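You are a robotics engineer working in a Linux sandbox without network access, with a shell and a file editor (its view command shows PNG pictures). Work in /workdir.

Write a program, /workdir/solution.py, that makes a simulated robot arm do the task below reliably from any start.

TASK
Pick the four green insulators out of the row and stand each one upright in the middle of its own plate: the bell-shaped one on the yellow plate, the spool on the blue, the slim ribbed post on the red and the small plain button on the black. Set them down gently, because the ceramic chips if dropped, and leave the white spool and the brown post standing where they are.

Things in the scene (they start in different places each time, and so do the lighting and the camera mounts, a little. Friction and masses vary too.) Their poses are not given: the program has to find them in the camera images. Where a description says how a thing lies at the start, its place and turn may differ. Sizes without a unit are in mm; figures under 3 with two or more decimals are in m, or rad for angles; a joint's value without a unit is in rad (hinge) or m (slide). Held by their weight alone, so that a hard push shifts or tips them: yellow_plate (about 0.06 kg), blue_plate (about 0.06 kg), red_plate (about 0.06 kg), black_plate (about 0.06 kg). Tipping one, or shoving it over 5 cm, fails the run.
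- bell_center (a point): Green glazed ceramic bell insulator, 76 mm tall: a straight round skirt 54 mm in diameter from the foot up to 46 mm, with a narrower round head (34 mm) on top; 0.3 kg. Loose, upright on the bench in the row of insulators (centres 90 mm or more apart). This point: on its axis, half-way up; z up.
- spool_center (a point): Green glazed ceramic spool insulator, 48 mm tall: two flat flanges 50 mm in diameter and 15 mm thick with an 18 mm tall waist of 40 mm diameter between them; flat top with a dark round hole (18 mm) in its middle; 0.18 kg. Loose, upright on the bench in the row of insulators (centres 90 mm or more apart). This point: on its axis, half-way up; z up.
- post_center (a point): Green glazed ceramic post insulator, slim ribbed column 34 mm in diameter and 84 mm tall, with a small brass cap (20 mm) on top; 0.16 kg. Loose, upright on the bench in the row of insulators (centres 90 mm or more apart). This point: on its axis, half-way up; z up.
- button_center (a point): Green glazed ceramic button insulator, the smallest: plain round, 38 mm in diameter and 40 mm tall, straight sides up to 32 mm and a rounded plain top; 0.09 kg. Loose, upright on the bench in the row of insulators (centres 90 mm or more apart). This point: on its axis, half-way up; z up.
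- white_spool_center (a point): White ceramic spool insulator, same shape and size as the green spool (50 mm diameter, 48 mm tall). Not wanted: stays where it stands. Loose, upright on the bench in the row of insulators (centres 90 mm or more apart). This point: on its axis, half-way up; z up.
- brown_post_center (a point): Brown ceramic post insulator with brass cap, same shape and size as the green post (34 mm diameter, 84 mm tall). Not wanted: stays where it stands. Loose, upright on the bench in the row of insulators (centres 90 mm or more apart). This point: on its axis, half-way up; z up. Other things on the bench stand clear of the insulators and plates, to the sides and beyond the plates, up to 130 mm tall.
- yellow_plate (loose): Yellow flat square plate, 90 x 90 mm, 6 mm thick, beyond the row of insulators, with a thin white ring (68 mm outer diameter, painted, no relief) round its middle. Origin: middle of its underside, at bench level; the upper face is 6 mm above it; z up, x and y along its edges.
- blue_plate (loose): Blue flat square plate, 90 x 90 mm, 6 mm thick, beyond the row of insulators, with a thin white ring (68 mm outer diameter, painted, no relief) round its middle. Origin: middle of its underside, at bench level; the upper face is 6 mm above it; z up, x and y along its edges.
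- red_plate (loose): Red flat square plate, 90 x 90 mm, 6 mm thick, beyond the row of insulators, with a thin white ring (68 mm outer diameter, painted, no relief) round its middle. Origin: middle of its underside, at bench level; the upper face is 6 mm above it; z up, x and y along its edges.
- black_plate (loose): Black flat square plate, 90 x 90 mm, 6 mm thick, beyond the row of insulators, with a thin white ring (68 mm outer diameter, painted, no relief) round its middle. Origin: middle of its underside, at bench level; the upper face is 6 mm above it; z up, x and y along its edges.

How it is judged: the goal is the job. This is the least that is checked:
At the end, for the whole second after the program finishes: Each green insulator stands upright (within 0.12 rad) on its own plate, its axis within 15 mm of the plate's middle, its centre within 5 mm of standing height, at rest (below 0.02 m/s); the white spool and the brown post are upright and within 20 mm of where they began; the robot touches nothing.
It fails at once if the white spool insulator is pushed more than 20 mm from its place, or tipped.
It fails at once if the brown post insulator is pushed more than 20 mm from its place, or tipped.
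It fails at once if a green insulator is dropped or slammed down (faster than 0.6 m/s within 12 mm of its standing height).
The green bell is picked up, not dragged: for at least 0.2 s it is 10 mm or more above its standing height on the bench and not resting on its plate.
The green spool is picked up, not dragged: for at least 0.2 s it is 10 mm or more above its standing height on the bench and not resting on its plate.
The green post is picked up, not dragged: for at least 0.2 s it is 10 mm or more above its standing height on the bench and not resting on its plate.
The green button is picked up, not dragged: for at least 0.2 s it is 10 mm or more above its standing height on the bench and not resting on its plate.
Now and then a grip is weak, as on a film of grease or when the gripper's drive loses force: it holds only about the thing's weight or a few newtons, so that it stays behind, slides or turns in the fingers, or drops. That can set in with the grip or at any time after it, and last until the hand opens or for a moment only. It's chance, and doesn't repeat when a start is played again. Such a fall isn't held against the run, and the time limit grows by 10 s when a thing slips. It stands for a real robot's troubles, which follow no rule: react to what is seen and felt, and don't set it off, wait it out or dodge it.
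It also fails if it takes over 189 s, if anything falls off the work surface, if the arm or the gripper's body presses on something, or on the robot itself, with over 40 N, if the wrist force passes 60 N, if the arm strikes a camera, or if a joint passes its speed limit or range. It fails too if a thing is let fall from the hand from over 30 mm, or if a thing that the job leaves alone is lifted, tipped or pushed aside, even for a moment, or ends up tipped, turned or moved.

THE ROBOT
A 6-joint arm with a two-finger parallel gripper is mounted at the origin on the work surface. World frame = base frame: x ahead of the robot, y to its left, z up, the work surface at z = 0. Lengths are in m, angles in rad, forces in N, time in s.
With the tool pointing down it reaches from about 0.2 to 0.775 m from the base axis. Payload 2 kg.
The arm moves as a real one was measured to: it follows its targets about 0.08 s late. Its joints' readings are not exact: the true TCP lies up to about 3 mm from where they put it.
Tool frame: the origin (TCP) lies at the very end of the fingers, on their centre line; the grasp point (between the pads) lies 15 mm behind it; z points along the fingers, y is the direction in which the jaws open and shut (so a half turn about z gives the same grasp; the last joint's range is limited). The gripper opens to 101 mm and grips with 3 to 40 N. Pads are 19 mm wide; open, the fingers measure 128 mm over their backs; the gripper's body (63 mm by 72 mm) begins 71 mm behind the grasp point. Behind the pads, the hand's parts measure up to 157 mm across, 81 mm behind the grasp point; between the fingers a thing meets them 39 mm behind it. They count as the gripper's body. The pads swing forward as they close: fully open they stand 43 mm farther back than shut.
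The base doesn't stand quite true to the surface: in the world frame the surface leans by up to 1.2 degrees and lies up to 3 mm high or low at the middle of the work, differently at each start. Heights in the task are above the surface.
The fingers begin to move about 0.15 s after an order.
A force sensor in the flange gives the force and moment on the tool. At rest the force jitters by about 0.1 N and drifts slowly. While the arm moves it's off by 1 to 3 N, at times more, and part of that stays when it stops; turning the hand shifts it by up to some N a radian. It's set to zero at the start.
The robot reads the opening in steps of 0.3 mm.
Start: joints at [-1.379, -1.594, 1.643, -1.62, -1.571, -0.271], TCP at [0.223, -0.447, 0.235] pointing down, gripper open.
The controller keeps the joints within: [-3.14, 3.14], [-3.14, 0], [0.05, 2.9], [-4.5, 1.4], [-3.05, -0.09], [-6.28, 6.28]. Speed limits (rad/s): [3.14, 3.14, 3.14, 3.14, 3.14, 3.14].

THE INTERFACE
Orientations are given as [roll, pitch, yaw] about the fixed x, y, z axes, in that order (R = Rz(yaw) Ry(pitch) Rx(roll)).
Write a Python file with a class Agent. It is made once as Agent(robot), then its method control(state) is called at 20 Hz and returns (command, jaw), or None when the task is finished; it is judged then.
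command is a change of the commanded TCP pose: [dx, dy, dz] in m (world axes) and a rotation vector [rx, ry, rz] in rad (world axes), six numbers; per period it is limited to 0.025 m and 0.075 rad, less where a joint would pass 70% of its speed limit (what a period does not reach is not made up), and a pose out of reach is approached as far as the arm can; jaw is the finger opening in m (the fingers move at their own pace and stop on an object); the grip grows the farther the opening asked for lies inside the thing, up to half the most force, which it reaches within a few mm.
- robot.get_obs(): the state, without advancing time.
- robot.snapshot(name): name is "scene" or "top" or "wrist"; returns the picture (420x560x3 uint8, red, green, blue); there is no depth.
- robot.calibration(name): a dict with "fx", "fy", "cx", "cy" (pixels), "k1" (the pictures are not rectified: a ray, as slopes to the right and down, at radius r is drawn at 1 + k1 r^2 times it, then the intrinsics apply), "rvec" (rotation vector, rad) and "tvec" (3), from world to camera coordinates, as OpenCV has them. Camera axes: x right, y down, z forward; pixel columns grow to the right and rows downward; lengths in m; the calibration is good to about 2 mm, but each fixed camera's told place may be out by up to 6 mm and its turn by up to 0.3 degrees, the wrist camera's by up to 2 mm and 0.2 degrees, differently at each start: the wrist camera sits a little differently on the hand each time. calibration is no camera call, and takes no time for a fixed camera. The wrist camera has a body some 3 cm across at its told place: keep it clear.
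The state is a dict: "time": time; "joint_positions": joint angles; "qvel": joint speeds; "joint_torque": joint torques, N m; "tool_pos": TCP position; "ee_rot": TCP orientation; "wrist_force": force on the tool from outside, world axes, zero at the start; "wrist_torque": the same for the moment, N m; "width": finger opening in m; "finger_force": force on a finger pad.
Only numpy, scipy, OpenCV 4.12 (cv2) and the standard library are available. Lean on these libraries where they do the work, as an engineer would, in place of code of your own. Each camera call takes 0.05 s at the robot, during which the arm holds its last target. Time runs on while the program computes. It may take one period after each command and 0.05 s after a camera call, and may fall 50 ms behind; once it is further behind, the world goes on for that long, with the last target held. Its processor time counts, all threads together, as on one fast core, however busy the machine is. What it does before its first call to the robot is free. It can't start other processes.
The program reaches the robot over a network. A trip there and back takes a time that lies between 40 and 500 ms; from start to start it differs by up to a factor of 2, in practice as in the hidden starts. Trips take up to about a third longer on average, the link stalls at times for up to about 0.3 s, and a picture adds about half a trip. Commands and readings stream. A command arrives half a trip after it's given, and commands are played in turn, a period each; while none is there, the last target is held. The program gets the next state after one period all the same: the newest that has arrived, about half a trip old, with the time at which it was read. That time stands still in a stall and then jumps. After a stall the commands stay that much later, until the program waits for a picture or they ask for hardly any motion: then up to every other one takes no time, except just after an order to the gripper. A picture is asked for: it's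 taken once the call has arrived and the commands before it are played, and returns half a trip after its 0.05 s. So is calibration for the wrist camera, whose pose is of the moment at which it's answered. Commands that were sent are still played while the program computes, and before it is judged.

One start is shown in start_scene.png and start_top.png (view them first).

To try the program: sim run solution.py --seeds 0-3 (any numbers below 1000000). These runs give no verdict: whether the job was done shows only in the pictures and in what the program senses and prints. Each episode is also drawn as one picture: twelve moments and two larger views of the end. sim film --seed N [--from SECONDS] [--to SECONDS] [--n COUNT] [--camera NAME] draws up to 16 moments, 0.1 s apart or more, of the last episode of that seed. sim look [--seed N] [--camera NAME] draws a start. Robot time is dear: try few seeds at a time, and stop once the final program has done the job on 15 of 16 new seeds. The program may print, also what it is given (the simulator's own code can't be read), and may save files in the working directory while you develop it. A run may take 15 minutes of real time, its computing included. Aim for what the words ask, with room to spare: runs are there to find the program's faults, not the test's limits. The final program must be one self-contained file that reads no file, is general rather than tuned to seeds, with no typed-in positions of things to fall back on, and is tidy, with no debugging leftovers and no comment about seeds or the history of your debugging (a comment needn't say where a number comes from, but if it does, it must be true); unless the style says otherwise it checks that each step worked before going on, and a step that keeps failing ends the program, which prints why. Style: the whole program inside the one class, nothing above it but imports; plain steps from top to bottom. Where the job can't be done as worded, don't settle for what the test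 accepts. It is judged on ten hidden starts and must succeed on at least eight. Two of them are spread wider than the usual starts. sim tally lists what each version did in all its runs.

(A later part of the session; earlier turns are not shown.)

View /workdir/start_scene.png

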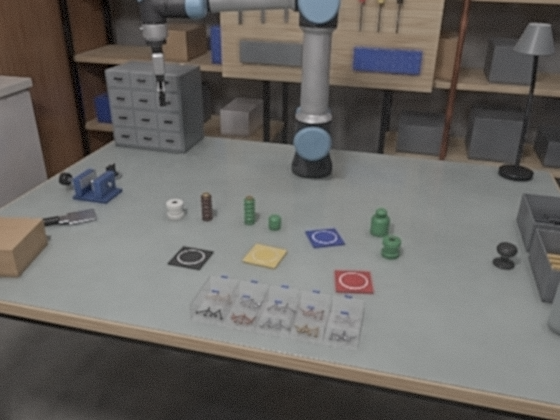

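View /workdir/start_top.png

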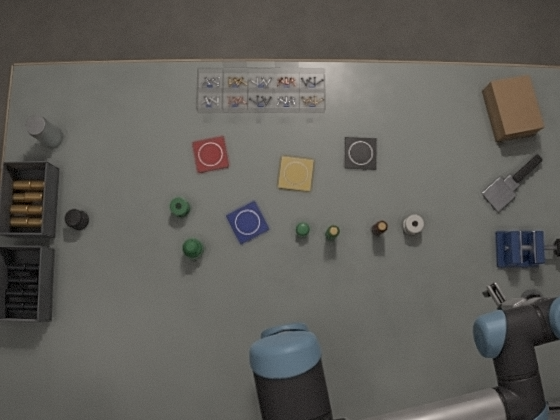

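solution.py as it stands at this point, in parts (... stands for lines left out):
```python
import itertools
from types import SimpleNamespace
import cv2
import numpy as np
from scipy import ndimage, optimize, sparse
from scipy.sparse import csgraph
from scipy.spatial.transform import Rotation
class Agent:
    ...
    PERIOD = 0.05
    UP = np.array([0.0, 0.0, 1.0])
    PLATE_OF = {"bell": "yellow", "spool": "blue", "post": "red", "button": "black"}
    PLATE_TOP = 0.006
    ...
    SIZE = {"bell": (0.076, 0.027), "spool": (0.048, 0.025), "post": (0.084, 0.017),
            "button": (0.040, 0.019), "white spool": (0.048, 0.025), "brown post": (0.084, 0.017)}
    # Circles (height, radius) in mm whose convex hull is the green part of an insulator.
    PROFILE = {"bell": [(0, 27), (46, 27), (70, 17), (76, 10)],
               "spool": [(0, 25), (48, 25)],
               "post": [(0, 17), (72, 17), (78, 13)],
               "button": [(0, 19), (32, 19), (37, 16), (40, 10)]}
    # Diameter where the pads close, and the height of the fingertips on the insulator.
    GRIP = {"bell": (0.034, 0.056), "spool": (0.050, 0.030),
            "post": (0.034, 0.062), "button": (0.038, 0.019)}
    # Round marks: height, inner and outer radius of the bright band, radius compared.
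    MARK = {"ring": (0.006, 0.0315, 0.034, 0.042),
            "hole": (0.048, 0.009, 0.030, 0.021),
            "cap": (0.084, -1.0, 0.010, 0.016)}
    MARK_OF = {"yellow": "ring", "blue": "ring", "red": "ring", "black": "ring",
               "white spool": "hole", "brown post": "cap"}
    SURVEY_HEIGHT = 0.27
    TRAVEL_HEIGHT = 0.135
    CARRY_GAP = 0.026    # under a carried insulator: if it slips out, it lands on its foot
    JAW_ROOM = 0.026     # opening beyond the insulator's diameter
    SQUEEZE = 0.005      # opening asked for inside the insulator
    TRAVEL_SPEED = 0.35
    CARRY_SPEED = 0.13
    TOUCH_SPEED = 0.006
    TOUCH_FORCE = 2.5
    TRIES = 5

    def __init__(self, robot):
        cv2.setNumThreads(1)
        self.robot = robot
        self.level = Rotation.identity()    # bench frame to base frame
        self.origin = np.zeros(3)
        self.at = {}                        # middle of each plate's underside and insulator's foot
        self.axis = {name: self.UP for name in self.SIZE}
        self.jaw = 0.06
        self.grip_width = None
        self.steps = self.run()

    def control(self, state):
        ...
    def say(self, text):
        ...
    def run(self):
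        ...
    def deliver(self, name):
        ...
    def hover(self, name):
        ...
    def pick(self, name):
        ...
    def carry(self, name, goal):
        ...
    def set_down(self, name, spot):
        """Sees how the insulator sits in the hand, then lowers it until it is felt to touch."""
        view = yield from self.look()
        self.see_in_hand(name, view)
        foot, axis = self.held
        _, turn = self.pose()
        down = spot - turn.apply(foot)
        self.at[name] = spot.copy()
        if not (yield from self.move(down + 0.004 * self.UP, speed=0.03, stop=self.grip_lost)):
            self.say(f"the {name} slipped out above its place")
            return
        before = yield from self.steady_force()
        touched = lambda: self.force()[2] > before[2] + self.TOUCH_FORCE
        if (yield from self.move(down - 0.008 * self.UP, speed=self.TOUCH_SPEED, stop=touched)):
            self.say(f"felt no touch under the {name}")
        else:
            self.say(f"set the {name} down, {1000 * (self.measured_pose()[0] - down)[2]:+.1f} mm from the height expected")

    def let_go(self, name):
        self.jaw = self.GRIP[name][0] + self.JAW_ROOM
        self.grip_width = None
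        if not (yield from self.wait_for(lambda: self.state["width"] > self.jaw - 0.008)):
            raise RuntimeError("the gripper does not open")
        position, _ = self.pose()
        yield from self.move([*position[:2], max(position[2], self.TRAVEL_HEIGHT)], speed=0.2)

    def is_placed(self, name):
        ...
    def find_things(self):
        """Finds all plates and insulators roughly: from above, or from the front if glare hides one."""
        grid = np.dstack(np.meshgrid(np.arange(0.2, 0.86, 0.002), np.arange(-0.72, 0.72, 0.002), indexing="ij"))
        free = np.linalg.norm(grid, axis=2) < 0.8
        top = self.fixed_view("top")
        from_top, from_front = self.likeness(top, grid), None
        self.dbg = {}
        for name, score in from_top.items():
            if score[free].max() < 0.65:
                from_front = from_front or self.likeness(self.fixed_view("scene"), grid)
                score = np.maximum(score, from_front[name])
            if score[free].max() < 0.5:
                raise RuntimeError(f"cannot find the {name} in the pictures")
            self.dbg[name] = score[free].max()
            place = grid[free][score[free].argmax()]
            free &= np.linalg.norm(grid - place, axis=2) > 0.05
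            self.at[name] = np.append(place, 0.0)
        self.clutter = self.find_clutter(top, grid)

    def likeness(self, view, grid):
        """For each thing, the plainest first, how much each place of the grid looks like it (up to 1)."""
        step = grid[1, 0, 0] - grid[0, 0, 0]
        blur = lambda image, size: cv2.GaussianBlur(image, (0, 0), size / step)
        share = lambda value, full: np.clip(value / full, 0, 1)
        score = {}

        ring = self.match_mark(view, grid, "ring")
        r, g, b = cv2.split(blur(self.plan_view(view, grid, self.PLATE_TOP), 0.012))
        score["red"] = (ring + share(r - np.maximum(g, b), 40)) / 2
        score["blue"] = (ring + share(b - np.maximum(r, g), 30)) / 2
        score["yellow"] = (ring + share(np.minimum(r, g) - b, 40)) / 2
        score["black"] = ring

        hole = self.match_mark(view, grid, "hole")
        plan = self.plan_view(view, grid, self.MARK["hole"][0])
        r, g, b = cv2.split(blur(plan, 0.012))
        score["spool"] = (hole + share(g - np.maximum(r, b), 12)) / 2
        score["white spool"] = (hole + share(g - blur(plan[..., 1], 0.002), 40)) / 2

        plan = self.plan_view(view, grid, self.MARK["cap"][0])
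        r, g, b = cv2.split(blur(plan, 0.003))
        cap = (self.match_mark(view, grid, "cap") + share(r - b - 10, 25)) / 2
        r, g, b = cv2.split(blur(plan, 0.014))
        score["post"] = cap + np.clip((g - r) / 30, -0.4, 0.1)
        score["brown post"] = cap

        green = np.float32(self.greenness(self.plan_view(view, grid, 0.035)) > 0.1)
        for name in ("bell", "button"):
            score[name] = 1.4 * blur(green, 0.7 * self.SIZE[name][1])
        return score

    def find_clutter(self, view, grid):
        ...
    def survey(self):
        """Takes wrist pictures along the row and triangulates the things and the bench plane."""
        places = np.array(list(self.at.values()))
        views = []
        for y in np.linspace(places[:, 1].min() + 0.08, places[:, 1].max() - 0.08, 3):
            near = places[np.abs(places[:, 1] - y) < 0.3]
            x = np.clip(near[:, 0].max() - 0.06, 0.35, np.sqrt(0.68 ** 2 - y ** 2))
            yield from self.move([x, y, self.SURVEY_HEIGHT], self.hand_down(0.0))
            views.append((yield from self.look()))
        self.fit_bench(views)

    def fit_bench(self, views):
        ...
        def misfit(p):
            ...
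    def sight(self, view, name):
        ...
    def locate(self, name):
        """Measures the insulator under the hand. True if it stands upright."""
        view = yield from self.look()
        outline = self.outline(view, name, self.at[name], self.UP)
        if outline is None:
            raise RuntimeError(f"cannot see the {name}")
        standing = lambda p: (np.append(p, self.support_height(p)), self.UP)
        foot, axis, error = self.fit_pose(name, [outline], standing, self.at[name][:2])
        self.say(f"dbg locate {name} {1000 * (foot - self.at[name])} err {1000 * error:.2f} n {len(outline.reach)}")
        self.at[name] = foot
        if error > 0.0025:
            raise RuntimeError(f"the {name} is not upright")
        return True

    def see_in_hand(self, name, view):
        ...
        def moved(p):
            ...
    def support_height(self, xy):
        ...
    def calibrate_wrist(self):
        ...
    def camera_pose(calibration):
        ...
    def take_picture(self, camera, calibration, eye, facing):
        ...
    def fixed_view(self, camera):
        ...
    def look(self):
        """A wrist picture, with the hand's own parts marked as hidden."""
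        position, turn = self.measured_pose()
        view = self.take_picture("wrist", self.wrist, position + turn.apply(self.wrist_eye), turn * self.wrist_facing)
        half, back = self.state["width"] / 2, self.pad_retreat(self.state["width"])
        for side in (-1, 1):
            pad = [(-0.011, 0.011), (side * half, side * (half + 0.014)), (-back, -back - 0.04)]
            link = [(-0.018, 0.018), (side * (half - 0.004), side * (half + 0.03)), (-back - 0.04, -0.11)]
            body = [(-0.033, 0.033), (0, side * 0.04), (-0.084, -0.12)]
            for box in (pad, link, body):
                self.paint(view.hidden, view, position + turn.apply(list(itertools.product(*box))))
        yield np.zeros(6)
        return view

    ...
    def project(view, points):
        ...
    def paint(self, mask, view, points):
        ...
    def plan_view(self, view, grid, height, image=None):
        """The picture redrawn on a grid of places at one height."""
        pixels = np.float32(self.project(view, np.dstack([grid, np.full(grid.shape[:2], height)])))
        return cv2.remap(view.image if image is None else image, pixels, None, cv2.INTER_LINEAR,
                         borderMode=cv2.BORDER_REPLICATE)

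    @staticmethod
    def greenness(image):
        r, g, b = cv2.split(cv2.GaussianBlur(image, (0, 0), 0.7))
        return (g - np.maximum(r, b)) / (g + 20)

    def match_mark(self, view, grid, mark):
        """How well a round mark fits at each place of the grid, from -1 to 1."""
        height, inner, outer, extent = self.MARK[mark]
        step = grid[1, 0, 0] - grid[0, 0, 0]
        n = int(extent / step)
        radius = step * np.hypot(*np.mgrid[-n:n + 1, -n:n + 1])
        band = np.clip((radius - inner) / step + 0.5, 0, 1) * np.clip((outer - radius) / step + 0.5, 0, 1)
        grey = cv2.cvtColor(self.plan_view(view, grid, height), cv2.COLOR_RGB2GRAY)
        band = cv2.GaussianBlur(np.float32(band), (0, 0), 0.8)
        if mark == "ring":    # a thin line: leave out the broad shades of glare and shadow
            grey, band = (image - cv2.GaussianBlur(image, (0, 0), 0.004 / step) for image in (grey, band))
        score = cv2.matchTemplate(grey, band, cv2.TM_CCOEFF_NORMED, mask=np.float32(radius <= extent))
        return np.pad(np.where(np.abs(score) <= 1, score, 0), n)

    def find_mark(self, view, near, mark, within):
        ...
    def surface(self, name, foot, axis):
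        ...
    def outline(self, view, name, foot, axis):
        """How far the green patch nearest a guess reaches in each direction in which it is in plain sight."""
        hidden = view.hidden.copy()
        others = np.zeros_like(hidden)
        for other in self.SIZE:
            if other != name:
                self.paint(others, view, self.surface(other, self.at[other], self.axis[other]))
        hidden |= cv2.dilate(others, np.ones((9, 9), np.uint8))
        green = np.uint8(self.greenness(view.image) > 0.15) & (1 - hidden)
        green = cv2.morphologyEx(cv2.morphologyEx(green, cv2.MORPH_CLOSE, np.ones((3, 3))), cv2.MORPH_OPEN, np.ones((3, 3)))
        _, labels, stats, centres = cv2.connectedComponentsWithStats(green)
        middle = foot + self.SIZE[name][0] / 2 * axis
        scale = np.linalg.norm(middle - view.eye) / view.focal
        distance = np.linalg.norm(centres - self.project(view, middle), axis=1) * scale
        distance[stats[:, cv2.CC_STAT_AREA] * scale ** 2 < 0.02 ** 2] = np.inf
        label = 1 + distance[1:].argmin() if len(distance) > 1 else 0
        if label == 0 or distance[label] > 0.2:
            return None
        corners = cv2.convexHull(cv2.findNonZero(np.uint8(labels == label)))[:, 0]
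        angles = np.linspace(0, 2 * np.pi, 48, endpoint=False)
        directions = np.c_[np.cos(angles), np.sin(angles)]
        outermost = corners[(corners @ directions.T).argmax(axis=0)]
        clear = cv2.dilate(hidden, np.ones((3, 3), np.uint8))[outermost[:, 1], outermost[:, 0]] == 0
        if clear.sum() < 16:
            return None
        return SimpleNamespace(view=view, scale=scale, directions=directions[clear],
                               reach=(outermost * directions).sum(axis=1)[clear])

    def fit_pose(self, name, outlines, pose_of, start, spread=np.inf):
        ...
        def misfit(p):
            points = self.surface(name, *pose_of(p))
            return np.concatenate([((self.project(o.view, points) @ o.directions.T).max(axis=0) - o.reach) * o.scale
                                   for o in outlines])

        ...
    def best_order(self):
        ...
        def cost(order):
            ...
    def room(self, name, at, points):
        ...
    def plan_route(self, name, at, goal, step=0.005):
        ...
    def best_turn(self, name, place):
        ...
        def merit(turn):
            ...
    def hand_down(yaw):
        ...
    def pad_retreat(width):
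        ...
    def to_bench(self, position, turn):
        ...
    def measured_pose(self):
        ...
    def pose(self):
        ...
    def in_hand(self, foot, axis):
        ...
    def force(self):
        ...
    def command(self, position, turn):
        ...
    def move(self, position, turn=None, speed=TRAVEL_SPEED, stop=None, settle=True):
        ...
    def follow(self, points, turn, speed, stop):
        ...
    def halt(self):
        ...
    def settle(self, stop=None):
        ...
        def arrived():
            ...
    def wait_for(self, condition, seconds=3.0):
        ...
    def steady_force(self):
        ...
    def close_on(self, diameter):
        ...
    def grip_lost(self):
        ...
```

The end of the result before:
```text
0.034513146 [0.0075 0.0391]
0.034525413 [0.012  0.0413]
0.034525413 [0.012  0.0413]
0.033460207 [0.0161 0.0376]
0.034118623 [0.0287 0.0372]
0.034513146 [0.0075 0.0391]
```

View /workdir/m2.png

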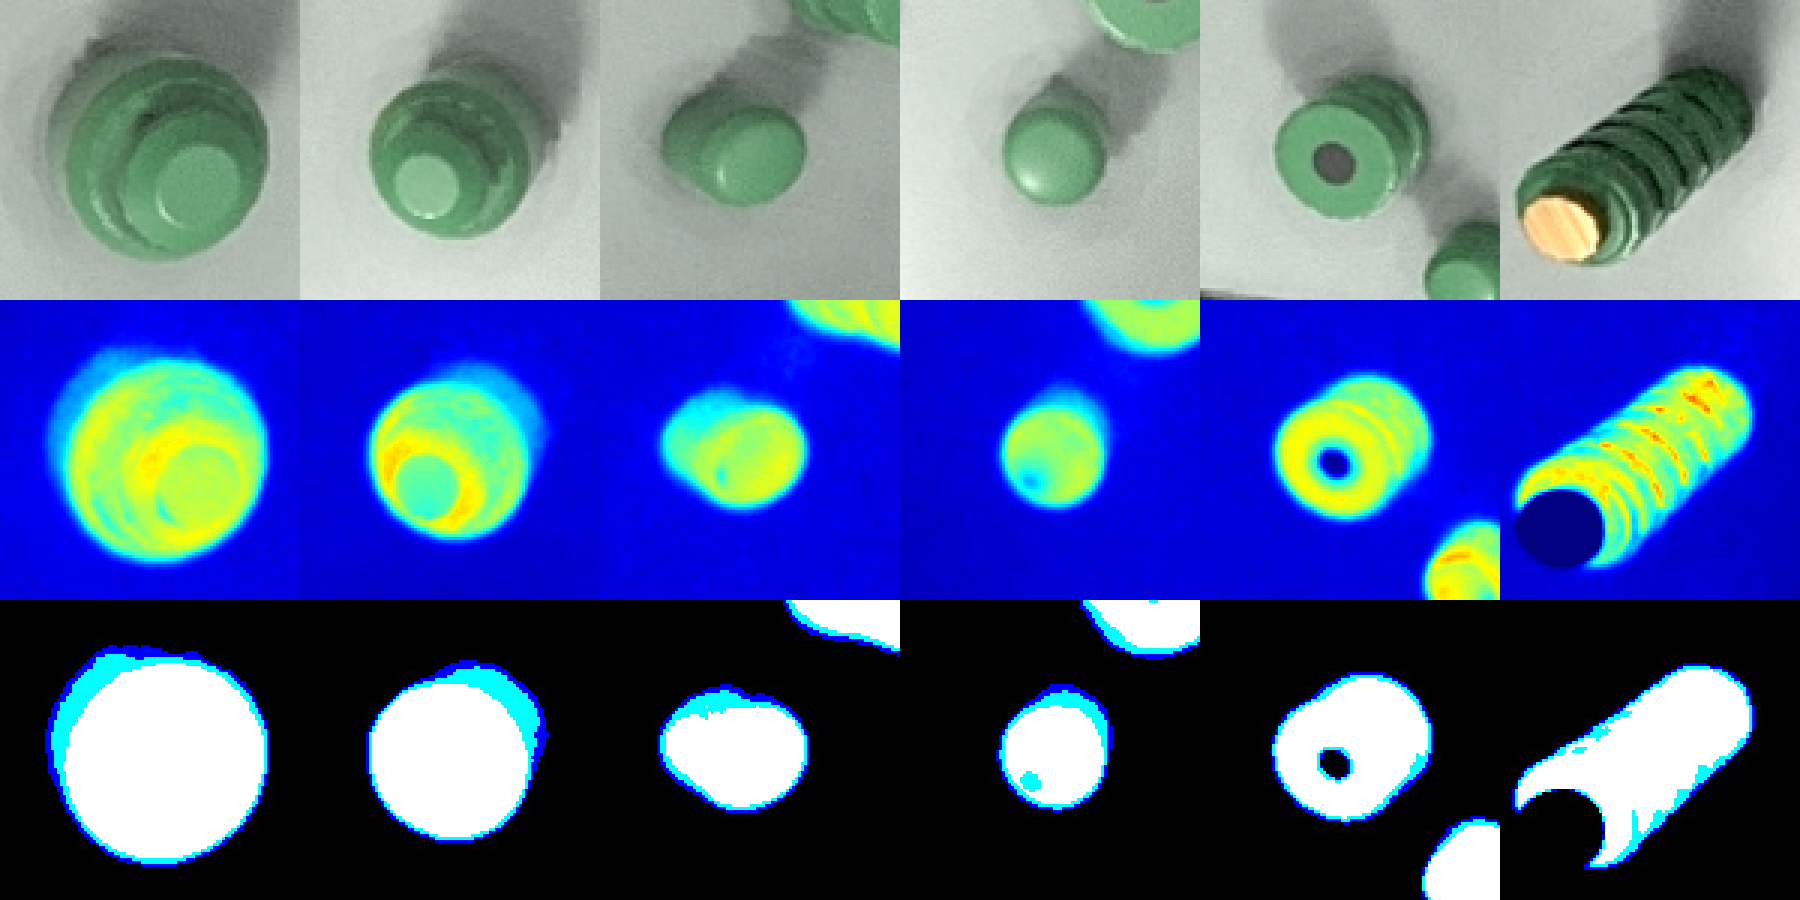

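```bash
cd /workdir; python3 - <<'E'
s=open('solution.py').read()
s=s.replace("body = [(-0.033, 0.033), (0, side * 0.04), (-0.084, -0.12)]","body = [(-0.02, 0.02), (0, side * 0.04), (-0.098, -0.15)]")
s=s.replace("pad = [(-0.011, 0.011)","pad = [(-0.01, 0.01)")
s=s.replace('''        green = np.uint8(self.greenness(view.image) > 0.15) & (1 - hidden)
''','''        green = self.greenness(view.image)
        green = np.uint8(green > max(np.median(green[hidden == 0]), 0.02) + 0.055) & (1 - hidden)
''')
s=s.replace("reach=(outermost * directions).sum(axis=1)[clear])","reach=(outermost * directions).sum(axis=1)[clear] - 0.5)")
s=s.replace('''            points = self.surface(name, *pose_of(p))
            return np.concatenate([((self.project(o.view, points) @ o.directions.T).max(axis=0) - o.reach) * o.scale
                                   for o in outlines])
''','''            circles = self.surface(name, *pose_of(p)).reshape(len(self.PROFILE[name]), -1, 3)
            gaps = []
            for outline in outlines:
                reach = (self.project(outline.view, circles) @ outline.directions.T).max(axis=1)
                gap = reach.max(axis=0) - outline.reach
                # The glazed side mirrors the bench, so the green may end short of the foot.
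                excused = np.clip(gap, 0, reach.max(axis=0) - reach[1:].max(axis=0))
                gaps.append((gap - self.MIRROR.get(name, 0) * excused) * outline.scale)
            return np.concatenate(gaps)
''')
s=s.replace('''    # Diameter where the pads''','''    MIRROR = {"bell": 0.85, "button": 0.85}
    # Diameter where the pads''')
s=s.replace("score[free].max() < 0.65","score[free].max() < 0.6")
open('solution.py','w').write(s)
E
python3 off2.py | sed -n 12,34p
cat > wrap.txt <<'E'

import pickle, time as _t
_Base=Agent
class _Rob:
    def __init__(s,r,a): s.r=r; s.a=a
    def calibration(s,n): c=s.r.calibration(n); s.a.cal[n]=c; return c
    def get_obs(s): return s.r.get_obs()
    def snapshot(s,n):
        im=s.r.snapshot(n); a=s.a
        a.shots.append(dict(n=n,im=im,state=a.state,at={k:v.copy() for k,v in a.at.items()},axis=dict(a.axis),level=a.level,origin=a.origin,held=getattr(a,'held',None),target=a.target))
        return im
class Agent(_Base):
    def __init__(s,r):
        s.shots=[];s.cal={};s.log=[];s.fn='data/run_%d.pkl'%(_t.time()*1000%1e9); super().__init__(_Rob(r,s)); print(s.fn)
    def dump(s): pickle.dump((s.log,s.shots,s.cal,getattr(s,'dbg',None)),open(s.fn,'wb'))
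    def control(s,st):
        try: o=super().control(st)
        except Exception: s.dump(); raise
        s.log.append(dict(st,jaw=s.jaw,cmd=s.target[0].copy()))
        if o is None or (DUMP and len(s.log)%100==0): s.dump()
        return o
DUMP=0
E
cat solution.py wrap.txt > dev.py; sim run dev.py --seeds 1
```

```text
[ 18.4 s] the wrist camera has not seen the red
[ 18.4 s] the wrist camera has not seen the blue
[ 18.4 s] the wrist camera has not seen the brown post
[ 18.4 s] bench +1.4 mm high, leaning 0.33 degrees
0.5436766209999999
yellow [-0.0743  0.3483]
yellow [ 0.0375 -0.1457]
yellow [ 0.0488 -0.1789]
black [ 2.1715 -0.3637]
black [-0.3405  0.2099]
black [-0.7312  0.1342]
spool [ 1.0468 -0.6173]
spool [-1.0424  0.5922]
white spool [ 1.2741 -0.1473]
white spool [-1.3088  0.1493]
post [0.0192 0.0325]
post [-0.0333  0.0092]
bell [ 0.1684 -0.2349]
bell [-0.1124  0.0403]
bell [-0.0579  0.1825]
button [ 1.7275 -0.7534]
button [-0.0798  0.1014]
button [-1.2054  0.5422]
seed 1: ran (28.79 s, 0.46 s of it while the program computed)
  peaks (forces smoothed over 0.04 s; joint_speed as a share of its limit): {'wrist_N': 19.8, 'joint_speed': 0.26}
  printed:
    data/run_215779734.pkl
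    [  8.1 s] the wrist camera has not seen the post
    [  8.1 s] the wrist camera has not seen the button
    [  8.1 s] bench +2.1 mm high, leaning 1.25 degrees
    [ 10.3 s] dbg locate post [-1.76504613  0.20666158  0.        ] err 1.16 n 48
    [ 22.1 s] dbg in hand post [-7.16904201 -2.33551406  4.61736985] [ 9.19176285e-02  1.22745808e-16 -9.95766614e-01] err 0.84 n 34
    [ 24.7 s] set the post down, +0.4 mm from the height expected
    [ 27.2 s] dbg locate post [-0.73240613  2.91810183  0.        ] err 5.24 n 48
    [ 27.2 s] stopped: the post is not upright
seed 1 drawn, picture: /workdir/pics/film_2_1.png
1 run
```

```bash
cd /workdir; cat > show.py <<'E'
import pickle,sys,glob,os,numpy as np,cv2
from solution import Agent
np.set_printoptions(precision=4,suppress=True,linewidth=200)
def load(f):
    global log,shots,cal,dbg,a,r
    log,shots,cal,dbg=pickle.load(open(f,'rb'))
    class R:
        def calibration(s,n): return cal[n]
        def snapshot(s,n): return s.im
    r=R(); a=Agent(r); a.state=log[0]; a.target=a.measured_pose(); a.calibrate_wrist(); return a,log,shots,dbg
def view(i):
    s=shots[i]; r.im=s['im']; a.state=s['state']; a.level=s['level']; a.origin=s['origin']; a.at={k:v.copy() for k,v in s['at'].items()}; a.axis=dict(s['axis']); a.held=s['held']; a.target=s['target']
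    g=a.look()
    try:
        while 1: next(g)
    except StopIteration as e: return e.value
def files(): return sorted(glob.glob('data/run_*.pkl'),key=os.path.getmtime)
if __name__=='__main__':
    load(sys.argv[1] if sys.argv[1].startswith('data') else files()[int(sys.argv[1])]); out=[]
    for i,s in enumerate(shots):
        if s['n']!='wrist' or (len(sys.argv)>2 and not float(sys.argv[2])<=s['state']['time']<=float(sys.argv[3])): continue
        v=view(i); im=np.uint8(v.image[...,::-1]).copy(); cv2.drawContours(im,cv2.findContours(v.hidden,cv2.RETR_LIST,1)[0],-1,(0,0,200))
        for n in a.SIZE: cv2.polylines(im,[cv2.convexHull(np.int32(a.project(v,a.surface(n,a.at[n],a.axis[n])).round()))],True,(0,255,255))
        cv2.putText(im,'%d t=%.1f'%(i,s['state']['time']),(5,20),0,.6,(255,255,255)); out.append(im)
    k=3 if len(out)<10 else 4
    while len(out)%k: out.append(out[0]*0)
    cv2.imwrite('m.png',np.vstack([np.hstack(out[i:i+k]) for i in range(0,len(out),k)]))
E
cat > tr.py <<'E'
import show,sys
a,log,shots,dbg=show.load(sys.argv[1] if sys.argv[1].startswith('data') else show.files()[int(sys.argv[1])])
for l in log[::int(sys.argv[4]) if len(sys.argv)>4 else 1]:
    if float(sys.argv[2])<=l['time']<=float(sys.argv[3]): print('%.2f'%l['time'],'cz %.4f'%l['cmd'][2],l['tool_pos'],l['wrist_force'].round(1),'%.4f %.4f %.1f'%(l['jaw'],l['width'],l['finger_force']))
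E
python3 show.py -1; python3 tr.py -1 12 16 2;  python3 tr.py -1 23.5 26.2; python3 -c "
import show
d=show.load(show.files()[-1])[3]
for w,f in zip(d['which'],d['fit']): print(w,f)
print(d['p'])"
```

View /workdir/m.png

```text
12.07 cz 0.0618 [0.3883 0.4186 0.0768] [ 2.2  4.4 -0.1] 0.0600 0.0599 0.0
12.15 cz 0.0618 [0.3882 0.4186 0.0733] [ 1.9  4.2 -0. ] 0.0600 0.0599 0.0
12.28 cz 0.0618 [0.3881 0.4185 0.0676] [1.7 4.4 0.2] 0.0600 0.0599 0.0
12.38 cz 0.0618 [0.3879 0.4185 0.0637] [ 1.8  4.  -0.3] 0.0600 0.0599 0.0
12.48 cz 0.0618 [0.3879 0.4185 0.062 ] [1.4 4.3 0.7] 0.0290 0.0599 0.0
12.58 cz 0.0618 [0.3879 0.4185 0.0617] [1.7 4.5 0.6] 0.0290 0.0599 0.0
12.67 cz 0.0618 [0.3879 0.4185 0.0617] [1.5 4.5 1. ] 0.0290 0.0599 0.0
12.77 cz 0.0618 [0.3879 0.4185 0.0618] [1.5 4.4 1.1] 0.0290 0.0599 0.0
12.88 cz 0.0618 [0.3879 0.4185 0.0618] [1.6 4.7 0.9] 0.0290 0.0599 0.0
12.98 cz 0.0618 [0.3879 0.4185 0.0618] [1.8 4.4 0.7] 0.0290 0.0596 0.0
13.07 cz 0.0618 [0.3879 0.4185 0.0618] [1.7 4.3 0.8] 0.0290 0.0497 0.0
13.18 cz 0.0618 [0.3879 0.4185 0.0618] [1.4 4.2 1.2] 0.0290 0.0361 0.2
13.28 cz 0.0618 [0.3881 0.4187 0.062 ] [1.5 4.6 3.4] 0.0290 0.0329 18.7
13.38 cz 0.0618 [0.3881 0.4187 0.062 ] [1.7 5.  3.6] 0.0290 0.0329 18.7
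13.47 cz 0.0619 [0.3881 0.4187 0.062 ] [1.6 4.7 3.5] 0.0290 0.0329 18.7
13.54 cz 0.0639 [0.3881 0.4187 0.062 ] [1.8 4.8 3.4] 0.0290 0.0329 18.7
13.68 cz 0.0693 [0.3881 0.4187 0.062 ] [1.6 4.6 3.5] 0.0290 0.0329 18.7
13.78 cz 0.0766 [0.3881 0.4187 0.062 ] [1.8 4.9 3.3] 0.0290 0.0329 18.7
13.88 cz 0.0833 [0.3881 0.4187 0.062 ] [2.  4.6 3.2] 0.0290 0.0329 18.7
13.98 cz 0.0870 [0.3879 0.4185 0.0624] [ 1.7  4.6 -0.8] 0.0290 0.0329 18.5
14.06 cz 0.0878 [0.3878 0.4184 0.0643] [ 1.9  4.4 -1.7] 0.0290 0.0329 18.5
14.18 cz 0.0878 [0.388  0.4184 0.071 ] [ 2.3  4.4 -1. ] 0.0290 0.0329 18.5
14.28 cz 0.0878 [0.3882 0.4185 0.0782] [ 1.2  4.2 -1.1] 0.0290 0.0329 18.5
14.38 cz 0.0880 [0.3885 0.4186 0.0846] [ 1.3  4.  -1.2] 0.0290 0.0329 18.5
14.46 cz 0.0881 [0.3885 0.4186 0.0869] [ 1.4  4.7 -2. ] 0.0290 0.0329 18.5
14.56 cz 0.0881 [0.3884 0.4185 0.0876] [ 1.8  4.9 -1.9] 0.0290 0.0329 18.5
14.68 cz 0.0881 [0.3873 0.416  0.0876] [ 2.6  5.4 -1.7] 0.0290 0.0329 18.5
14.78 cz 0.0882 [0.3843 0.4086 0.0877] [ 2.6  5.2 -1.9] 0.0290 0.0329 18.5
14.86 cz 0.0882 [0.3814 0.3993 0.0878] [ 1.6  4.6 -0.7] 0.0290 0.0329 18.5
14.97 cz 0.0883 [0.3791 0.3856 0.088 ] [ 1.5  3.9 -0.9] 0.0290 0.0329 18.5
15.07 cz 0.0883 [0.3785 0.3715 0.088 ] [ 2.4  4.3 -0.9] 0.0290 0.0329 18.5
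15.18 cz 0.0884 [0.3785 0.3575 0.0881] [ 1.7  4.5 -2.1] 0.0290 0.0329 18.5
15.26 cz 0.0884 [0.3785 0.3478 0.0881] [ 1.8  5.1 -1.9] 0.0290 0.0329 18.5
15.38 cz 0.0884 [0.3785 0.3316 0.0882] [ 2.5  3.8 -1.2] 0.0290 0.0329 18.5
15.48 cz 0.0885 [0.3785 0.3186 0.0882] [ 1.7  4.1 -1. ] 0.0290 0.0329 18.5
15.53 cz 0.0885 [0.3785 0.3121 0.0882] [ 1.5  5.2 -1.5] 0.0290 0.0329 18.5
15.68 cz 0.0886 [0.3785 0.2927 0.0883] [ 1.4  5.3 -2.3] 0.0290 0.0329 18.5
15.78 cz 0.0886 [0.3785 0.2797 0.0883] [ 1.7  4.6 -2.5] 0.0290 0.0329 18.5
15.86 cz 0.0886 [0.3785 0.27   0.0884] [ 0.8  4.5 -1.3] 0.0290 0.0329 18.5
15.95 cz 0.0887 [0.3785 0.2581 0.0884] [ 2.   4.  -1.2] 0.0290 0.0329 18.5
23.53 cz 0.0694 [ 0.6064 -0.3368  0.0693] [ 2.   4.1 -0.9] 0.0290 0.0329 18.5
23.57 cz 0.0693 [ 0.6064 -0.3368  0.0693] [ 1.8  4.2 -0.9] 0.0290 0.0329 18.5
23.62 cz 0.0691 [ 0.6064 -0.3368  0.0693] [ 2.1  4.1 -0.6] 0.0290 0.0329 18.5
23.68 cz 0.0688 [ 0.6064 -0.3368  0.0693] [ 1.8  4.1 -0.7] 0.0290 0.0329 18.5
23.73 cz 0.0686 [ 0.6064 -0.3368  0.0693] [ 1.9  4.2 -1. ] 0.0290 0.0329 18.5
23.78 cz 0.0683 [ 0.6064 -0.3368  0.0693] [ 2.1  4.4 -0.8] 0.0290 0.0329 18.5
23.83 cz 0.0680 [ 0.6064 -0.3368  0.0693] [ 2.1  3.9 -0.7] 0.0290 0.0329 18.5
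23.88 cz 0.0677 [ 0.6064 -0.3368  0.0693] [ 2.1  4.3 -0.8] 0.0290 0.0329 18.5
23.93 cz 0.0674 [ 0.6064 -0.3368  0.0693] [ 2.   4.2 -0.8] 0.0290 0.0329 18.5
23.98 cz 0.0671 [ 0.6064 -0.3368  0.0692] [ 2.2  4.1 -0.9] 0.0290 0.0329 18.5
24.02 cz 0.0668 [ 0.6064 -0.3368  0.0692] [ 2.   4.5 -1. ] 0.0290 0.0329 18.5
24.08 cz 0.0665 [ 0.6064 -0.3368  0.0689] [ 2.   4.1 -1.1] 0.0290 0.0329 18.5
24.13 cz 0.0662 [ 0.6064 -0.3368  0.0687] [ 1.7  4.1 -0.7] 0.0290 0.0329 18.5
24.18 cz 0.0659 [ 0.6063 -0.3368  0.0685] [ 1.7  4.2 -0.2] 0.0290 0.0329 18.5
24.23 cz 0.0656 [ 0.6063 -0.3368  0.0682] [ 1.7  4.4 -0.7] 0.0290 0.0329 18.5
24.27 cz 0.0653 [ 0.6063 -0.3368  0.068 ] [ 1.6  4.2 -0.6] 0.0290 0.0329 18.5
24.33 cz 0.0651 [ 0.6063 -0.3368  0.0676] [ 1.7  4.1 -0.7] 0.0290 0.0329 18.5
24.38 cz 0.0648 [ 0.6063 -0.3368  0.0674] [ 1.7  4.4 -0.8] 0.0290 0.0329 18.5
24.43 cz 0.0645 [ 0.6063 -0.3368  0.067 ] [ 1.5  4.3 -1. ] 0.0290 0.0329 18.5
24.48 cz 0.0642 [ 0.6063 -0.3368  0.0668] [ 1.7  4.1 -1.1] 0.0290 0.0329 18.5
24.52 cz 0.0639 [ 0.6063 -0.3368  0.0665] [ 2.1  4.4 -1.3] 0.0290 0.0329 18.5
24.58 cz 0.0636 [ 0.6063 -0.3368  0.0662] [ 2.   4.5 -1.2] 0.0290 0.0329 18.5
24.62 cz 0.0633 [ 0.6063 -0.3368  0.0659] [1.9 5.1 1.7] 0.0290 0.0329 18.7
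24.68 cz 0.0658 [ 0.6064 -0.3368  0.0658] [1.5 5.6 4.5] 0.0290 0.0329 18.9
24.73 cz 0.0658 [ 0.6065 -0.3368  0.0658] [1.1 6.2 6.3] 0.0600 0.0329 19.0
24.75 cz 0.0658 [ 0.6065 -0.3369  0.0658] [1.  6.2 7. ] 0.0600 0.0329 19.1
24.82 cz 0.0658 [ 0.6067 -0.337   0.0657] [ 0.3  6.6 10.6] 0.0600 0.0329 19.4
24.84 cz 0.0658 [ 0.6067 -0.337   0.0657] [-0.   6.4 11.8] 0.0600 0.0329 19.5
24.93 cz 0.0658 [ 0.6068 -0.3371  0.0656] [-0.5  7.1 15.2] 0.0600 0.0329 19.8
24.98 cz 0.0658 [ 0.6069 -0.3371  0.0655] [-0.8  7.4 17.7] 0.0600 0.0329 20.0
25.03 cz 0.0658 [ 0.607  -0.3372  0.0655] [-0.9  7.7 20.1] 0.0600 0.0329 20.2
25.07 cz 0.0658 [ 0.607  -0.3372  0.0656] [-0.3  7.  16.1] 0.0600 0.0329 19.9
25.12 cz 0.0658 [ 0.6067 -0.337   0.0659] [1.9 4.1 0.8] 0.0600 0.0329 18.5
25.18 cz 0.0658 [ 0.6064 -0.3369  0.0659] [ 2.1  4.3 -0. ] 0.0600 0.0329 18.5
25.23 cz 0.0658 [ 0.6064 -0.3369  0.0659] [ 1.8  4.3 -0.2] 0.0600 0.0335 8.3
25.27 cz 0.0658 [ 0.6064 -0.3369  0.0659] [2.  4.3 0.9] 0.0600 0.0381 0.0
25.33 cz 0.0658 [ 0.6064 -0.3369  0.0659] [2.2 4.4 0.7] 0.0600 0.0454 0.0
25.37 cz 0.0658 [ 0.6064 -0.3369  0.0659] [1.9 4.3 0.7] 0.0600 0.0497 0.0
25.40 cz 0.0662 [ 0.6063 -0.3369  0.0658] [2.  4.5 0.8] 0.0600 0.0537 0.0
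25.44 cz 0.0676 [ 0.6063 -0.3369  0.0658] [2.  4.4 0.9] 0.0600 0.0588 0.0
25.53 cz 0.0709 [ 0.6064 -0.3369  0.0658] [2.3 4.5 0.4] 0.0600 0.0599 0.0
25.58 cz 0.0764 [ 0.6064 -0.3369  0.0658] [2.  4.6 0.5] 0.0600 0.0599 0.0
25.63 cz 0.0837 [ 0.6064 -0.3369  0.0658] [2.  4.4 0.7] 0.0600 0.0599 0.0
25.68 cz 0.0922 [ 0.6064 -0.3369  0.0658] [2.  4.4 0.6] 0.0600 0.0599 0.0
25.73 cz 0.1010 [ 0.6063 -0.3369  0.0658] [2.1 4.6 0.6] 0.0600 0.0599 0.0
25.77 cz 0.1098 [ 0.6064 -0.3369  0.0658] [2.1 4.4 0.7] 0.0600 0.0599 0.0
25.82 cz 0.1183 [ 0.6063 -0.3369  0.0659] [2.1 4.3 0.5] 0.0600 0.0599 0.0
25.87 cz 0.1256 [ 0.6063 -0.3368  0.066 ] [ 1.9  4.8 -0.1] 0.0600 0.0599 0.0
25.93 cz 0.1311 [ 0.6063 -0.3367  0.0673] [ 2.2  4.5 -0.4] 0.0600 0.0599 0.0
25.98 cz 0.1344 [ 0.6063 -0.3367  0.0694] [ 2.   4.3 -1.6] 0.0600 0.0599 0.0
26.02 cz 0.1358 [ 0.6063 -0.3366  0.0737] [ 2.   4.1 -1.6] 0.0600 0.0599 0.0
26.08 cz 0.1362 [ 0.6065 -0.3366  0.0813] [ 2.9  4.4 -0.9] 0.0600 0.0599 0.0
26.12 cz 0.1362 [ 0.6067 -0.3367  0.0865] [ 1.6  3.8 -1.5] 0.0600 0.0599 0.0
26.17 cz 0.1362 [ 0.6069 -0.3367  0.095 ] [ 2.3  4.6 -0.9] 0.0600 0.0599 0.0
red [-0.0143 -0.0304]
blue [0.2224 0.1378]
blue [-0.2204 -0.1459]
yellow [0.125  0.3968]
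yellow [-0.1147 -0.3904]
black [0.5236 0.1448]
black [-0.1275 -0.0303]
black [-0.3685 -0.1183]
spool [-0.0419  0.1186]
spool [ 0.0285 -0.1337]
white spool [-0.0115  0.01  ]
brown post [-3.5017 -3.3572]
brown post [21.1507  5.6578]
bell [-0.0018  0.016 ]
[ 0.0021 -0.0216 -0.0032  0.0026 -0.0059]
```

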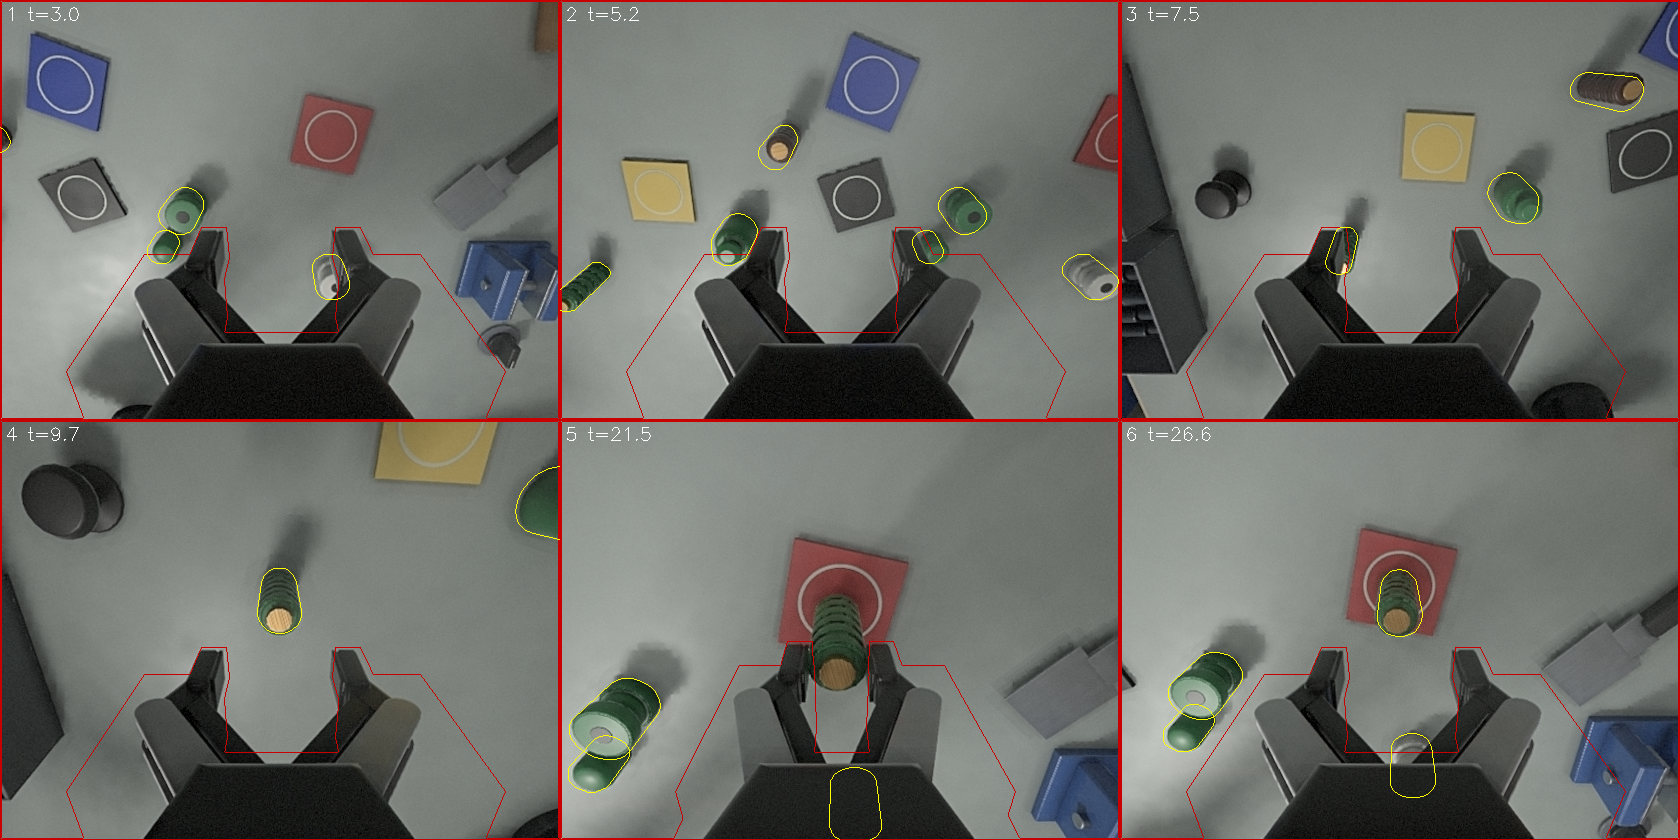

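```bash
cd /workdir; python3 - <<'E'
s=open('solution.py').read()
def rep(a,b):
    global s
    assert a in s,a
    s=s.replace(a,b)
rep('''        green = self.greenness(view.image)
        green = np.uint8(green > max(np.median(green[hidden == 0]), 0.02) + 0.055) & (1 - hidden)
''','''        green = self.green_mask(view.image) & (1 - hidden)
''')
rep('''    def greenness(image):
        r, g, b = cv2.split(cv2.GaussianBlur(image, (0, 0), 0.7))
        return (g - np.maximum(r, b)) / (g + 20)
''','''    def green_mask(image):
        """Pixels of green hue that are more colourful than the bench."""
        r, g, b = cv2.split(cv2.GaussianBlur(image, (0, 0), 0.7))
        colour = (g - np.minimum(r, b)) / (g + 20)
        return np.uint8((g > np.maximum(r, b)) & (colour > np.median(colour) + 0.075))
''')
rep("np.float32(self.greenness(self.plan_view(view, grid, 0.035)) > 0.1)","np.float32(self.green_mask(self.plan_view(view, grid, 0.035)))")
rep("        self.jaw = 0.06\n","        self.jaw = 0.005                    # nearly shut, the fingers hide least\n")
rep("places[:, 1].max() - 0.08, 3)","places[:, 1].max() - 0.08, 4)")
rep("near[:, 0].max() - 0.06","near[:, 0].max() - 0.08")
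rep("grey = cv2.cvtColor(self.plan_view(view, grid, height), cv2.COLOR_RGB2GRAY)\n        band","grey = self.plan_view(view, grid, height) @ np.float32([1, 0, -0.8] if mark == \"cap\" else [0.3, 0.6, 0.1])\n        band")
rep("link = [(-0.018, 0.018), (side * (half - 0.004), side * (half + 0.03)), (-back - 0.04, -0.11)]","link = [(-0.013, 0.013), (side * half, side * (half + 0.028)), (-back - 0.04, -0.11)]")
a=s.index("        if not (yield from self.move(down + 0.004"); b=s.index("    def let_go")
s=s[:a]+'''        before = yield from self.steady_force()
        push = lambda: self.force()[2] - before[2]
        stop = lambda: self.grip_lost() or push() > self.TOUCH_FORCE
        if (yield from self.move(down + 0.003 * self.UP, speed=0.008, stop=stop, settle=False)):
            yield from self.move(down - 0.007 * self.UP, speed=self.TOUCH_SPEED, stop=stop)
        self.say(f"set the {name} down, {1000 * (self.measured_pose()[0] - down)[2]:+.1f} mm from the height expected, push {push():.1f} lost {self.grip_lost()}")

'''+s[b:]
rep("TOUCH_SPEED = 0.006","TOUCH_SPEED = 0.0035")
rep("TOUCH_FORCE = 2.5","TOUCH_FORCE = 3.0")
rep("if error > 0.0025:\n            raise","if error > 0.006:\n            raise")
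open('solution.py','w').write(s)
E
python3 off1.py | cut -c1-70; cat solution.py wrap.txt > dev.py; sim run dev.py --seeds 1-3
```

```text
0 [0.89 0.94 0.65 0.85 0.98 0.99 0.95 0.98 0.92 0.91] 0.68 0.17 [(30, 
1 [0.93 0.92 0.65 0.88 0.98 0.99 1.02 0.98 0.93 0.95] 0.65 0.10 [(32, 
10 [0.9  0.92 0.75 0.9  0.98 0.98 0.98 0.98 0.9  0.97] 0.53 0.11 [(118
11 [0.94 0.94 0.68 0.86 0.97 0.98 0.97 0.98 0.94 0.94] 0.53 0.10 [(32,
12 [0.96 0.95 0.75 0.84 0.98 0.99 0.99 0.99 0.91 0.97] 0.48 0.08 [(108
13 [0.9  0.93 0.77 0.91 0.98 0.99 0.93 0.99 0.88 0.97] 0.67 0.09 [(61,
14 [0.97 0.94 0.72 0.84 0.98 0.99 0.83 0.99 0.91 0.93] 0.66 0.17 [(89,
SCENE
15 [0.93 0.93 0.69 0.59 0.91 0.99 1.   0.99 0.89 0.87] 1.15 0.17 [(38,
16 [0.95 0.95 0.79 0.86 0.98 0.99 1.04 0.98 0.94 0.94] 0.54 0.13 [(22,
17 [0.92 0.91 0.65 0.87 0.97 0.99 0.9  0.98 0.86 0.92] 0.47 0.10 [(49,
18 [0.95 0.94 0.67 0.82 0.99 0.98 1.01 0.99 0.93 0.92] 0.62 0.14 [(33,
19 [0.93 0.92 0.7  0.81 0.94 0.98 0.95 0.98 0.92 0.92] 0.49 0.12 [(33,
2 [0.94 0.94 0.76 0.89 0.99 0.98 0.91 0.99 0.93 1.02] 0.44 0.12 [(32, 
20 [0.89 0.78 0.69 0.79 0.97 0.98 1.02 0.99 0.79 0.84] 0.46 0.09 [(23,
21 [0.92 0.93 0.64 0.86 0.98 0.99 0.9  0.98 0.93 0.83] 0.45 0.10 [(99,
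22 [0.92 0.94 0.8  0.85 0.98 0.98 0.96 0.99 0.95 1.  ] 0.42 0.09 [(64,
23 [0.93 0.92 0.73 0.9  0.98 0.98 0.96 0.98 0.9  0.98] 0.46 0.10 [(28,
24 [0.89 0.89 0.71 0.83 0.98 0.98 1.02 0.98 0.89 0.9 ] 0.52 0.15 [(66,
25 [0.93 0.87 0.64 0.76 0.98 0.99 0.92 0.98 0.87 0.9 ] 0.55 0.10 [(32,
26 [0.94 0.91 0.68 0.89 0.97 0.98 0.93 0.98 0.92 0.89] 0.60 0.11 [(13,
27 [0.91 0.94 0.63 0.85 0.98 0.98 1.01 0.98 0.92 0.9 ] 0.50 0.10 [(32,
28 [0.94 0.9  0.64 0.78 0.98 0.98 1.   0.98 0.92 0.89] 0.44 0.10 [(32,
29 [0.94 0.94 0.76 0.89 0.99 0.99 0.94 0.98 1.   1.03] 0.45 0.11 [(30,
3 [0.94 0.91 0.67 0.82 0.98 0.98 1.01 0.98 0.93 0.88] 0.44 0.10 [(36, 
30 [0.93 0.93 0.73 0.87 0.98 0.99 0.99 0.98 0.91 0.94] 0.45 0.11 [(68,
31 [0.93 0.96 0.64 0.88 0.98 0.98 1.03 0.98 0.91 0.94] 0.49 0.13 [(183
32 [0.96 0.94 0.64 0.89 0.99 0.99 0.94 0.98 0.95 0.91] 0.54 0.09 [(14,
33 [0.91 0.94 0.78 0.9  0.98 0.99 1.02 0.99 0.96 0.96] 0.42 0.09 [(48,
4 [0.89 0.92 0.72 0.87 0.96 0.98 0.96 0.99 0.9  0.96] 0.42 0.10 [(31, 
5 [0.94 0.9  0.76 0.78 0.98 0.98 1.03 0.98 0.97 0.9 ] 0.45 0.10 [(52, 
6 [0.93 0.95 0.7  0.9  0.98 0.99 0.99 0.98 0.93 0.88] 0.42 0.09 [(40, 
seed 1: ran (77.56 s, 0.57 s of it while the program computed)
  peaks (forces smoothed over 0.04 s; joint_speed as a share of its limit): {'wrist_N': 19.54, 'joint_speed': 0.29}
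  printed:
    data/run_215938322.pkl
    [  9.6 s] bench +1.7 mm high, leaning 0.86 degrees
    [ 11.8 s] dbg locate post [-1.66635836 -2.97433977  0.        ] err 1.33 n 48
    [ 23.7 s] dbg in hand post [-4.68917765 -2.22420419  5.77800939] [ 2.92548963e-02  1.22304124e-16 -9.99571984e-01] err 0.54 n 37
    [ 28.5 s] set the post down, -2.1 mm from the height expected, push 6.7 lost False
    [ 31.0 s] dbg locate post [0.35046759 2.3027242  0.        ] err 2.57 n 48
    [ 31.0 s] the post is 2.3 mm from the middle of the red plate
    [ 32.9 s] dbg locate spool [ 1.33851006 -0.44120432  0.        ] err 1.27 n 48
    [ 39.9 s] dbg in hand spool [-7.82120718 -1.48499415 16.12353343] [-3.64297253e-02  1.17809104e-16 -9.99336217e-01] err 0.35 n 38
    [ 43.7 s] set the spool down, +1.2 mm from the height expected, push 5.3 lost False
    [ 46.3 s] dbg locate spool [-0.02767055  2.04704305  0.        ] err 2.13 n 48
    [ 46.3 s] the spool is 2.0 mm from the middle of the blue plate
    [ 48.5 s] dbg locate button [ 1.75095858 -1.47112194  0.        ] err 0.60 n 48
    [ 54.9 s] dbg in hand button [-3.51359353 -0.64799511  7.44191327] [-5.64262901e-02  1.17347362e-16 -9.98406768e-01] err 0.34 n 38
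    [ 58.9 s] set the button down, +0.7 mm from the height expected, push 6.7 lost False
    [ 61.5 s] dbg locate button [0.39869804 2.24733229 0.        ] err 0.36 n 48
    [ 61.5 s] the button is 2.3 mm from the middle of the black plate
    [ 63.4 s] dbg locate bell [ 0.57689106 -0.59785696  0.        ] err 0.62 n 48
    [ 69.7 s] dbg in hand bell [-4.56284626 -1.88604236  4.56279215] [ 3.33446680e-02  1.13687351e-16 -9.99443912e-01] err 0.15 n 35
    [ 73.5 s] set the bell down, +1.1 mm from the height expected, push 5.9 lost False
    [ 75.9 s] dbg locate bell [-0.15020916  2.19610171  0.        ] err 0.46 n 48
    [ 75.9 s] the bell is 2.2 mm from the middle of the yellow plate
    [ 75.9 s] all four insulators stand on their plates
seed 2: ran (77.37 s, 0.83 s of it while the program computed)
  peaks (forces smoothed over 0.04 s; joint_speed as a share of its limit): {'wrist_N': 15.25, 'joint_speed': 0.29}
  printed:
    data/run_215937862.pkl
    [  8.6 s] bench +0.3 mm high, leaning 0.88 degrees
    [ 11.2 s] dbg locate bell [0.62131927 0.75594747 0.        ] err 0.39 n 48
    [ 19.0 s] dbg in hand bell [-3.58126649 -0.19025951  5.93113825] [ 7.51797091e-03  1.23169126e-16 -9.99971740e-01] err 0.30 n 40
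    [ 22.8 s] set the bell down, +0.7 mm from the height expected, push 5.8 lost False
    [ 24.9 s] dbg locate bell [-0.15427912  0.3624325   0.        ] err 0.44 n 48
    [ 24.9 s] the bell is 0.4 mm from the middle of the yellow plate
    [ 26.6 s] dbg locate post [0.11775877 0.78432441 0.        ] err 0.64 n 48
    [ 33.6 s] dbg in hand post [-5.02987621 -0.57465466  6.13788323] [ 4.23586968e-02  1.23169126e-16 -9.99102468e-01] err 0.55 n 40
    [ 37.9 s] set the post down, -0.5 mm from the height expected, push 7.8 lost False
    [ 40.2 s] dbg locate post [-0.38840988 -0.06152005  0.        ] err 1.80 n 48
    [ 40.2 s] the post is 0.4 mm from the middle of the red plate
    [ 42.2 s] dbg locate button [2.61653173 0.0890479  0.        ] err 0.37 n 48
    [ 51.5 s] dbg in hand button [-2.11474285 -0.4091245   2.73154821] [ 3.60408172e-02  1.23169126e-16 -9.99350319e-01] err 0.12 n 36
    [ 55.7 s] set the button down, -0.6 mm from the height expected, push 4.8 lost False
    [ 58.1 s] dbg locate button [0.55042384 0.20555843 0.        ] err 0.31 n 48
    [ 58.1 s] the button is 0.6 mm from the middle of the black plate
    [ 60.2 s] dbg locate spool [1.42074211 0.35135724 0.        ] err 1.11 n 48
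    [ 70.1 s] dbg in hand spool [-6.54854394  0.01558101  8.59397405] [ 8.12517076e-02  1.23169126e-16 -9.96693614e-01] err 0.18 n 39
    [ 73.5 s] set the spool down, +2.1 mm from the height expected, push 5.5 lost False
    [ 75.8 s] dbg locate spool [-1.40400511 -0.47860851  0.        ] err 1.85 n 48
    [ 75.8 s] the spool is 1.5 mm from the middle of the blue plate
    [ 75.8 s] all four insulators stand on their plates
seed 3: ran (68.21 s, 0.81 s of it while the program computed)
  peaks (forces smoothed over 0.04 s; joint_speed as a share of its limit): {'wrist_N': 26.37, 'joint_speed': 0.38}
  printed:
    data/run_215937996.pkl
    [  8.5 s] bench +0.4 mm high, leaning 1.21 degrees
    [ 10.8 s] dbg locate spool [ 0.82091222 -0.57928484  0.        ] err 0.75 n 48
    [ 17.4 s] dbg in hand spool [-5.01896324 -0.57390721  5.19706425] [ 1.18716504e-01  1.22745320e-16 -9.92928191e-01] err 0.25 n 37
    [ 21.3 s] set the spool down, +0.6 mm from the height expected, push 6.2 lost False
    [ 23.6 s] dbg locate spool [-0.78225548  0.56230304  0.        ] err 1.78 n 48
    [ 23.6 s] the spool is 1.0 mm from the middle of the blue plate
    [ 25.9 s] dbg locate post [ 1.59079589 -0.7965469   0.        ] err 0.60 n 48
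    [ 32.3 s] dbg in hand post [-5.29062298 -0.32800501  6.60280721] [ 1.94888675e-02  1.23488018e-16 -9.99810074e-01] err 0.35 n 40
    [ 36.1 s] set the post down, +0.8 mm from the height expected, push 6.1 lost False
    [ 38.3 s] dbg locate post [-0.48003221  1.59423895  0.        ] err 1.93 n 48
    [ 38.3 s] the post is 1.7 mm from the middle of the red plate
    [ 40.3 s] dbg locate bell [ 1.79948112 -1.50639972  0.        ] err 0.41 n 48
    [ 46.7 s] dbg in hand bell [-3.5236536  -0.47453324  6.38609976] [ 8.75476077e-03  1.21417715e-16 -9.99961676e-01] err 0.29 n 39
    [ 49.1 s] set the bell down, +6.1 mm from the height expected, push 6.2 lost False
    [ 51.4 s] dbg locate bell [-0.29920547  0.80853362  0.        ] err 0.47 n 48
    [ 51.4 s] the bell is 0.9 mm from the middle of the yellow plate
    [ 53.0 s] dbg locate button [ 1.04037172 -0.61208271  0.        ] err 0.33 n 48
    [ 60.7 s] dbg in hand button [-1.97702025 -0.26484482  3.19009587] [ 3.30181457e-02  1.22147381e-16 -9.99454752e-01] err 0.14 n 37
    [ 64.2 s] set the button down, +2.0 mm from the height expected, push 5.3 lost False
    [ 66.7 s] dbg locate button [-1.03375025  1.00335288  0.        ] err 0.29 n 48
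    [ 66.7 s] the button is 1.4 mm from the middle of the black plate
    [ 66.7 s] all four insulators stand on their plates
seed 1 drawn, picture: /workdir/pics/film_5_1.png
seed 2 drawn, picture: /workdir/pics/film_5_2.png
seed 3 drawn, picture: /workdir/pics/film_5_3.png
3 run
```

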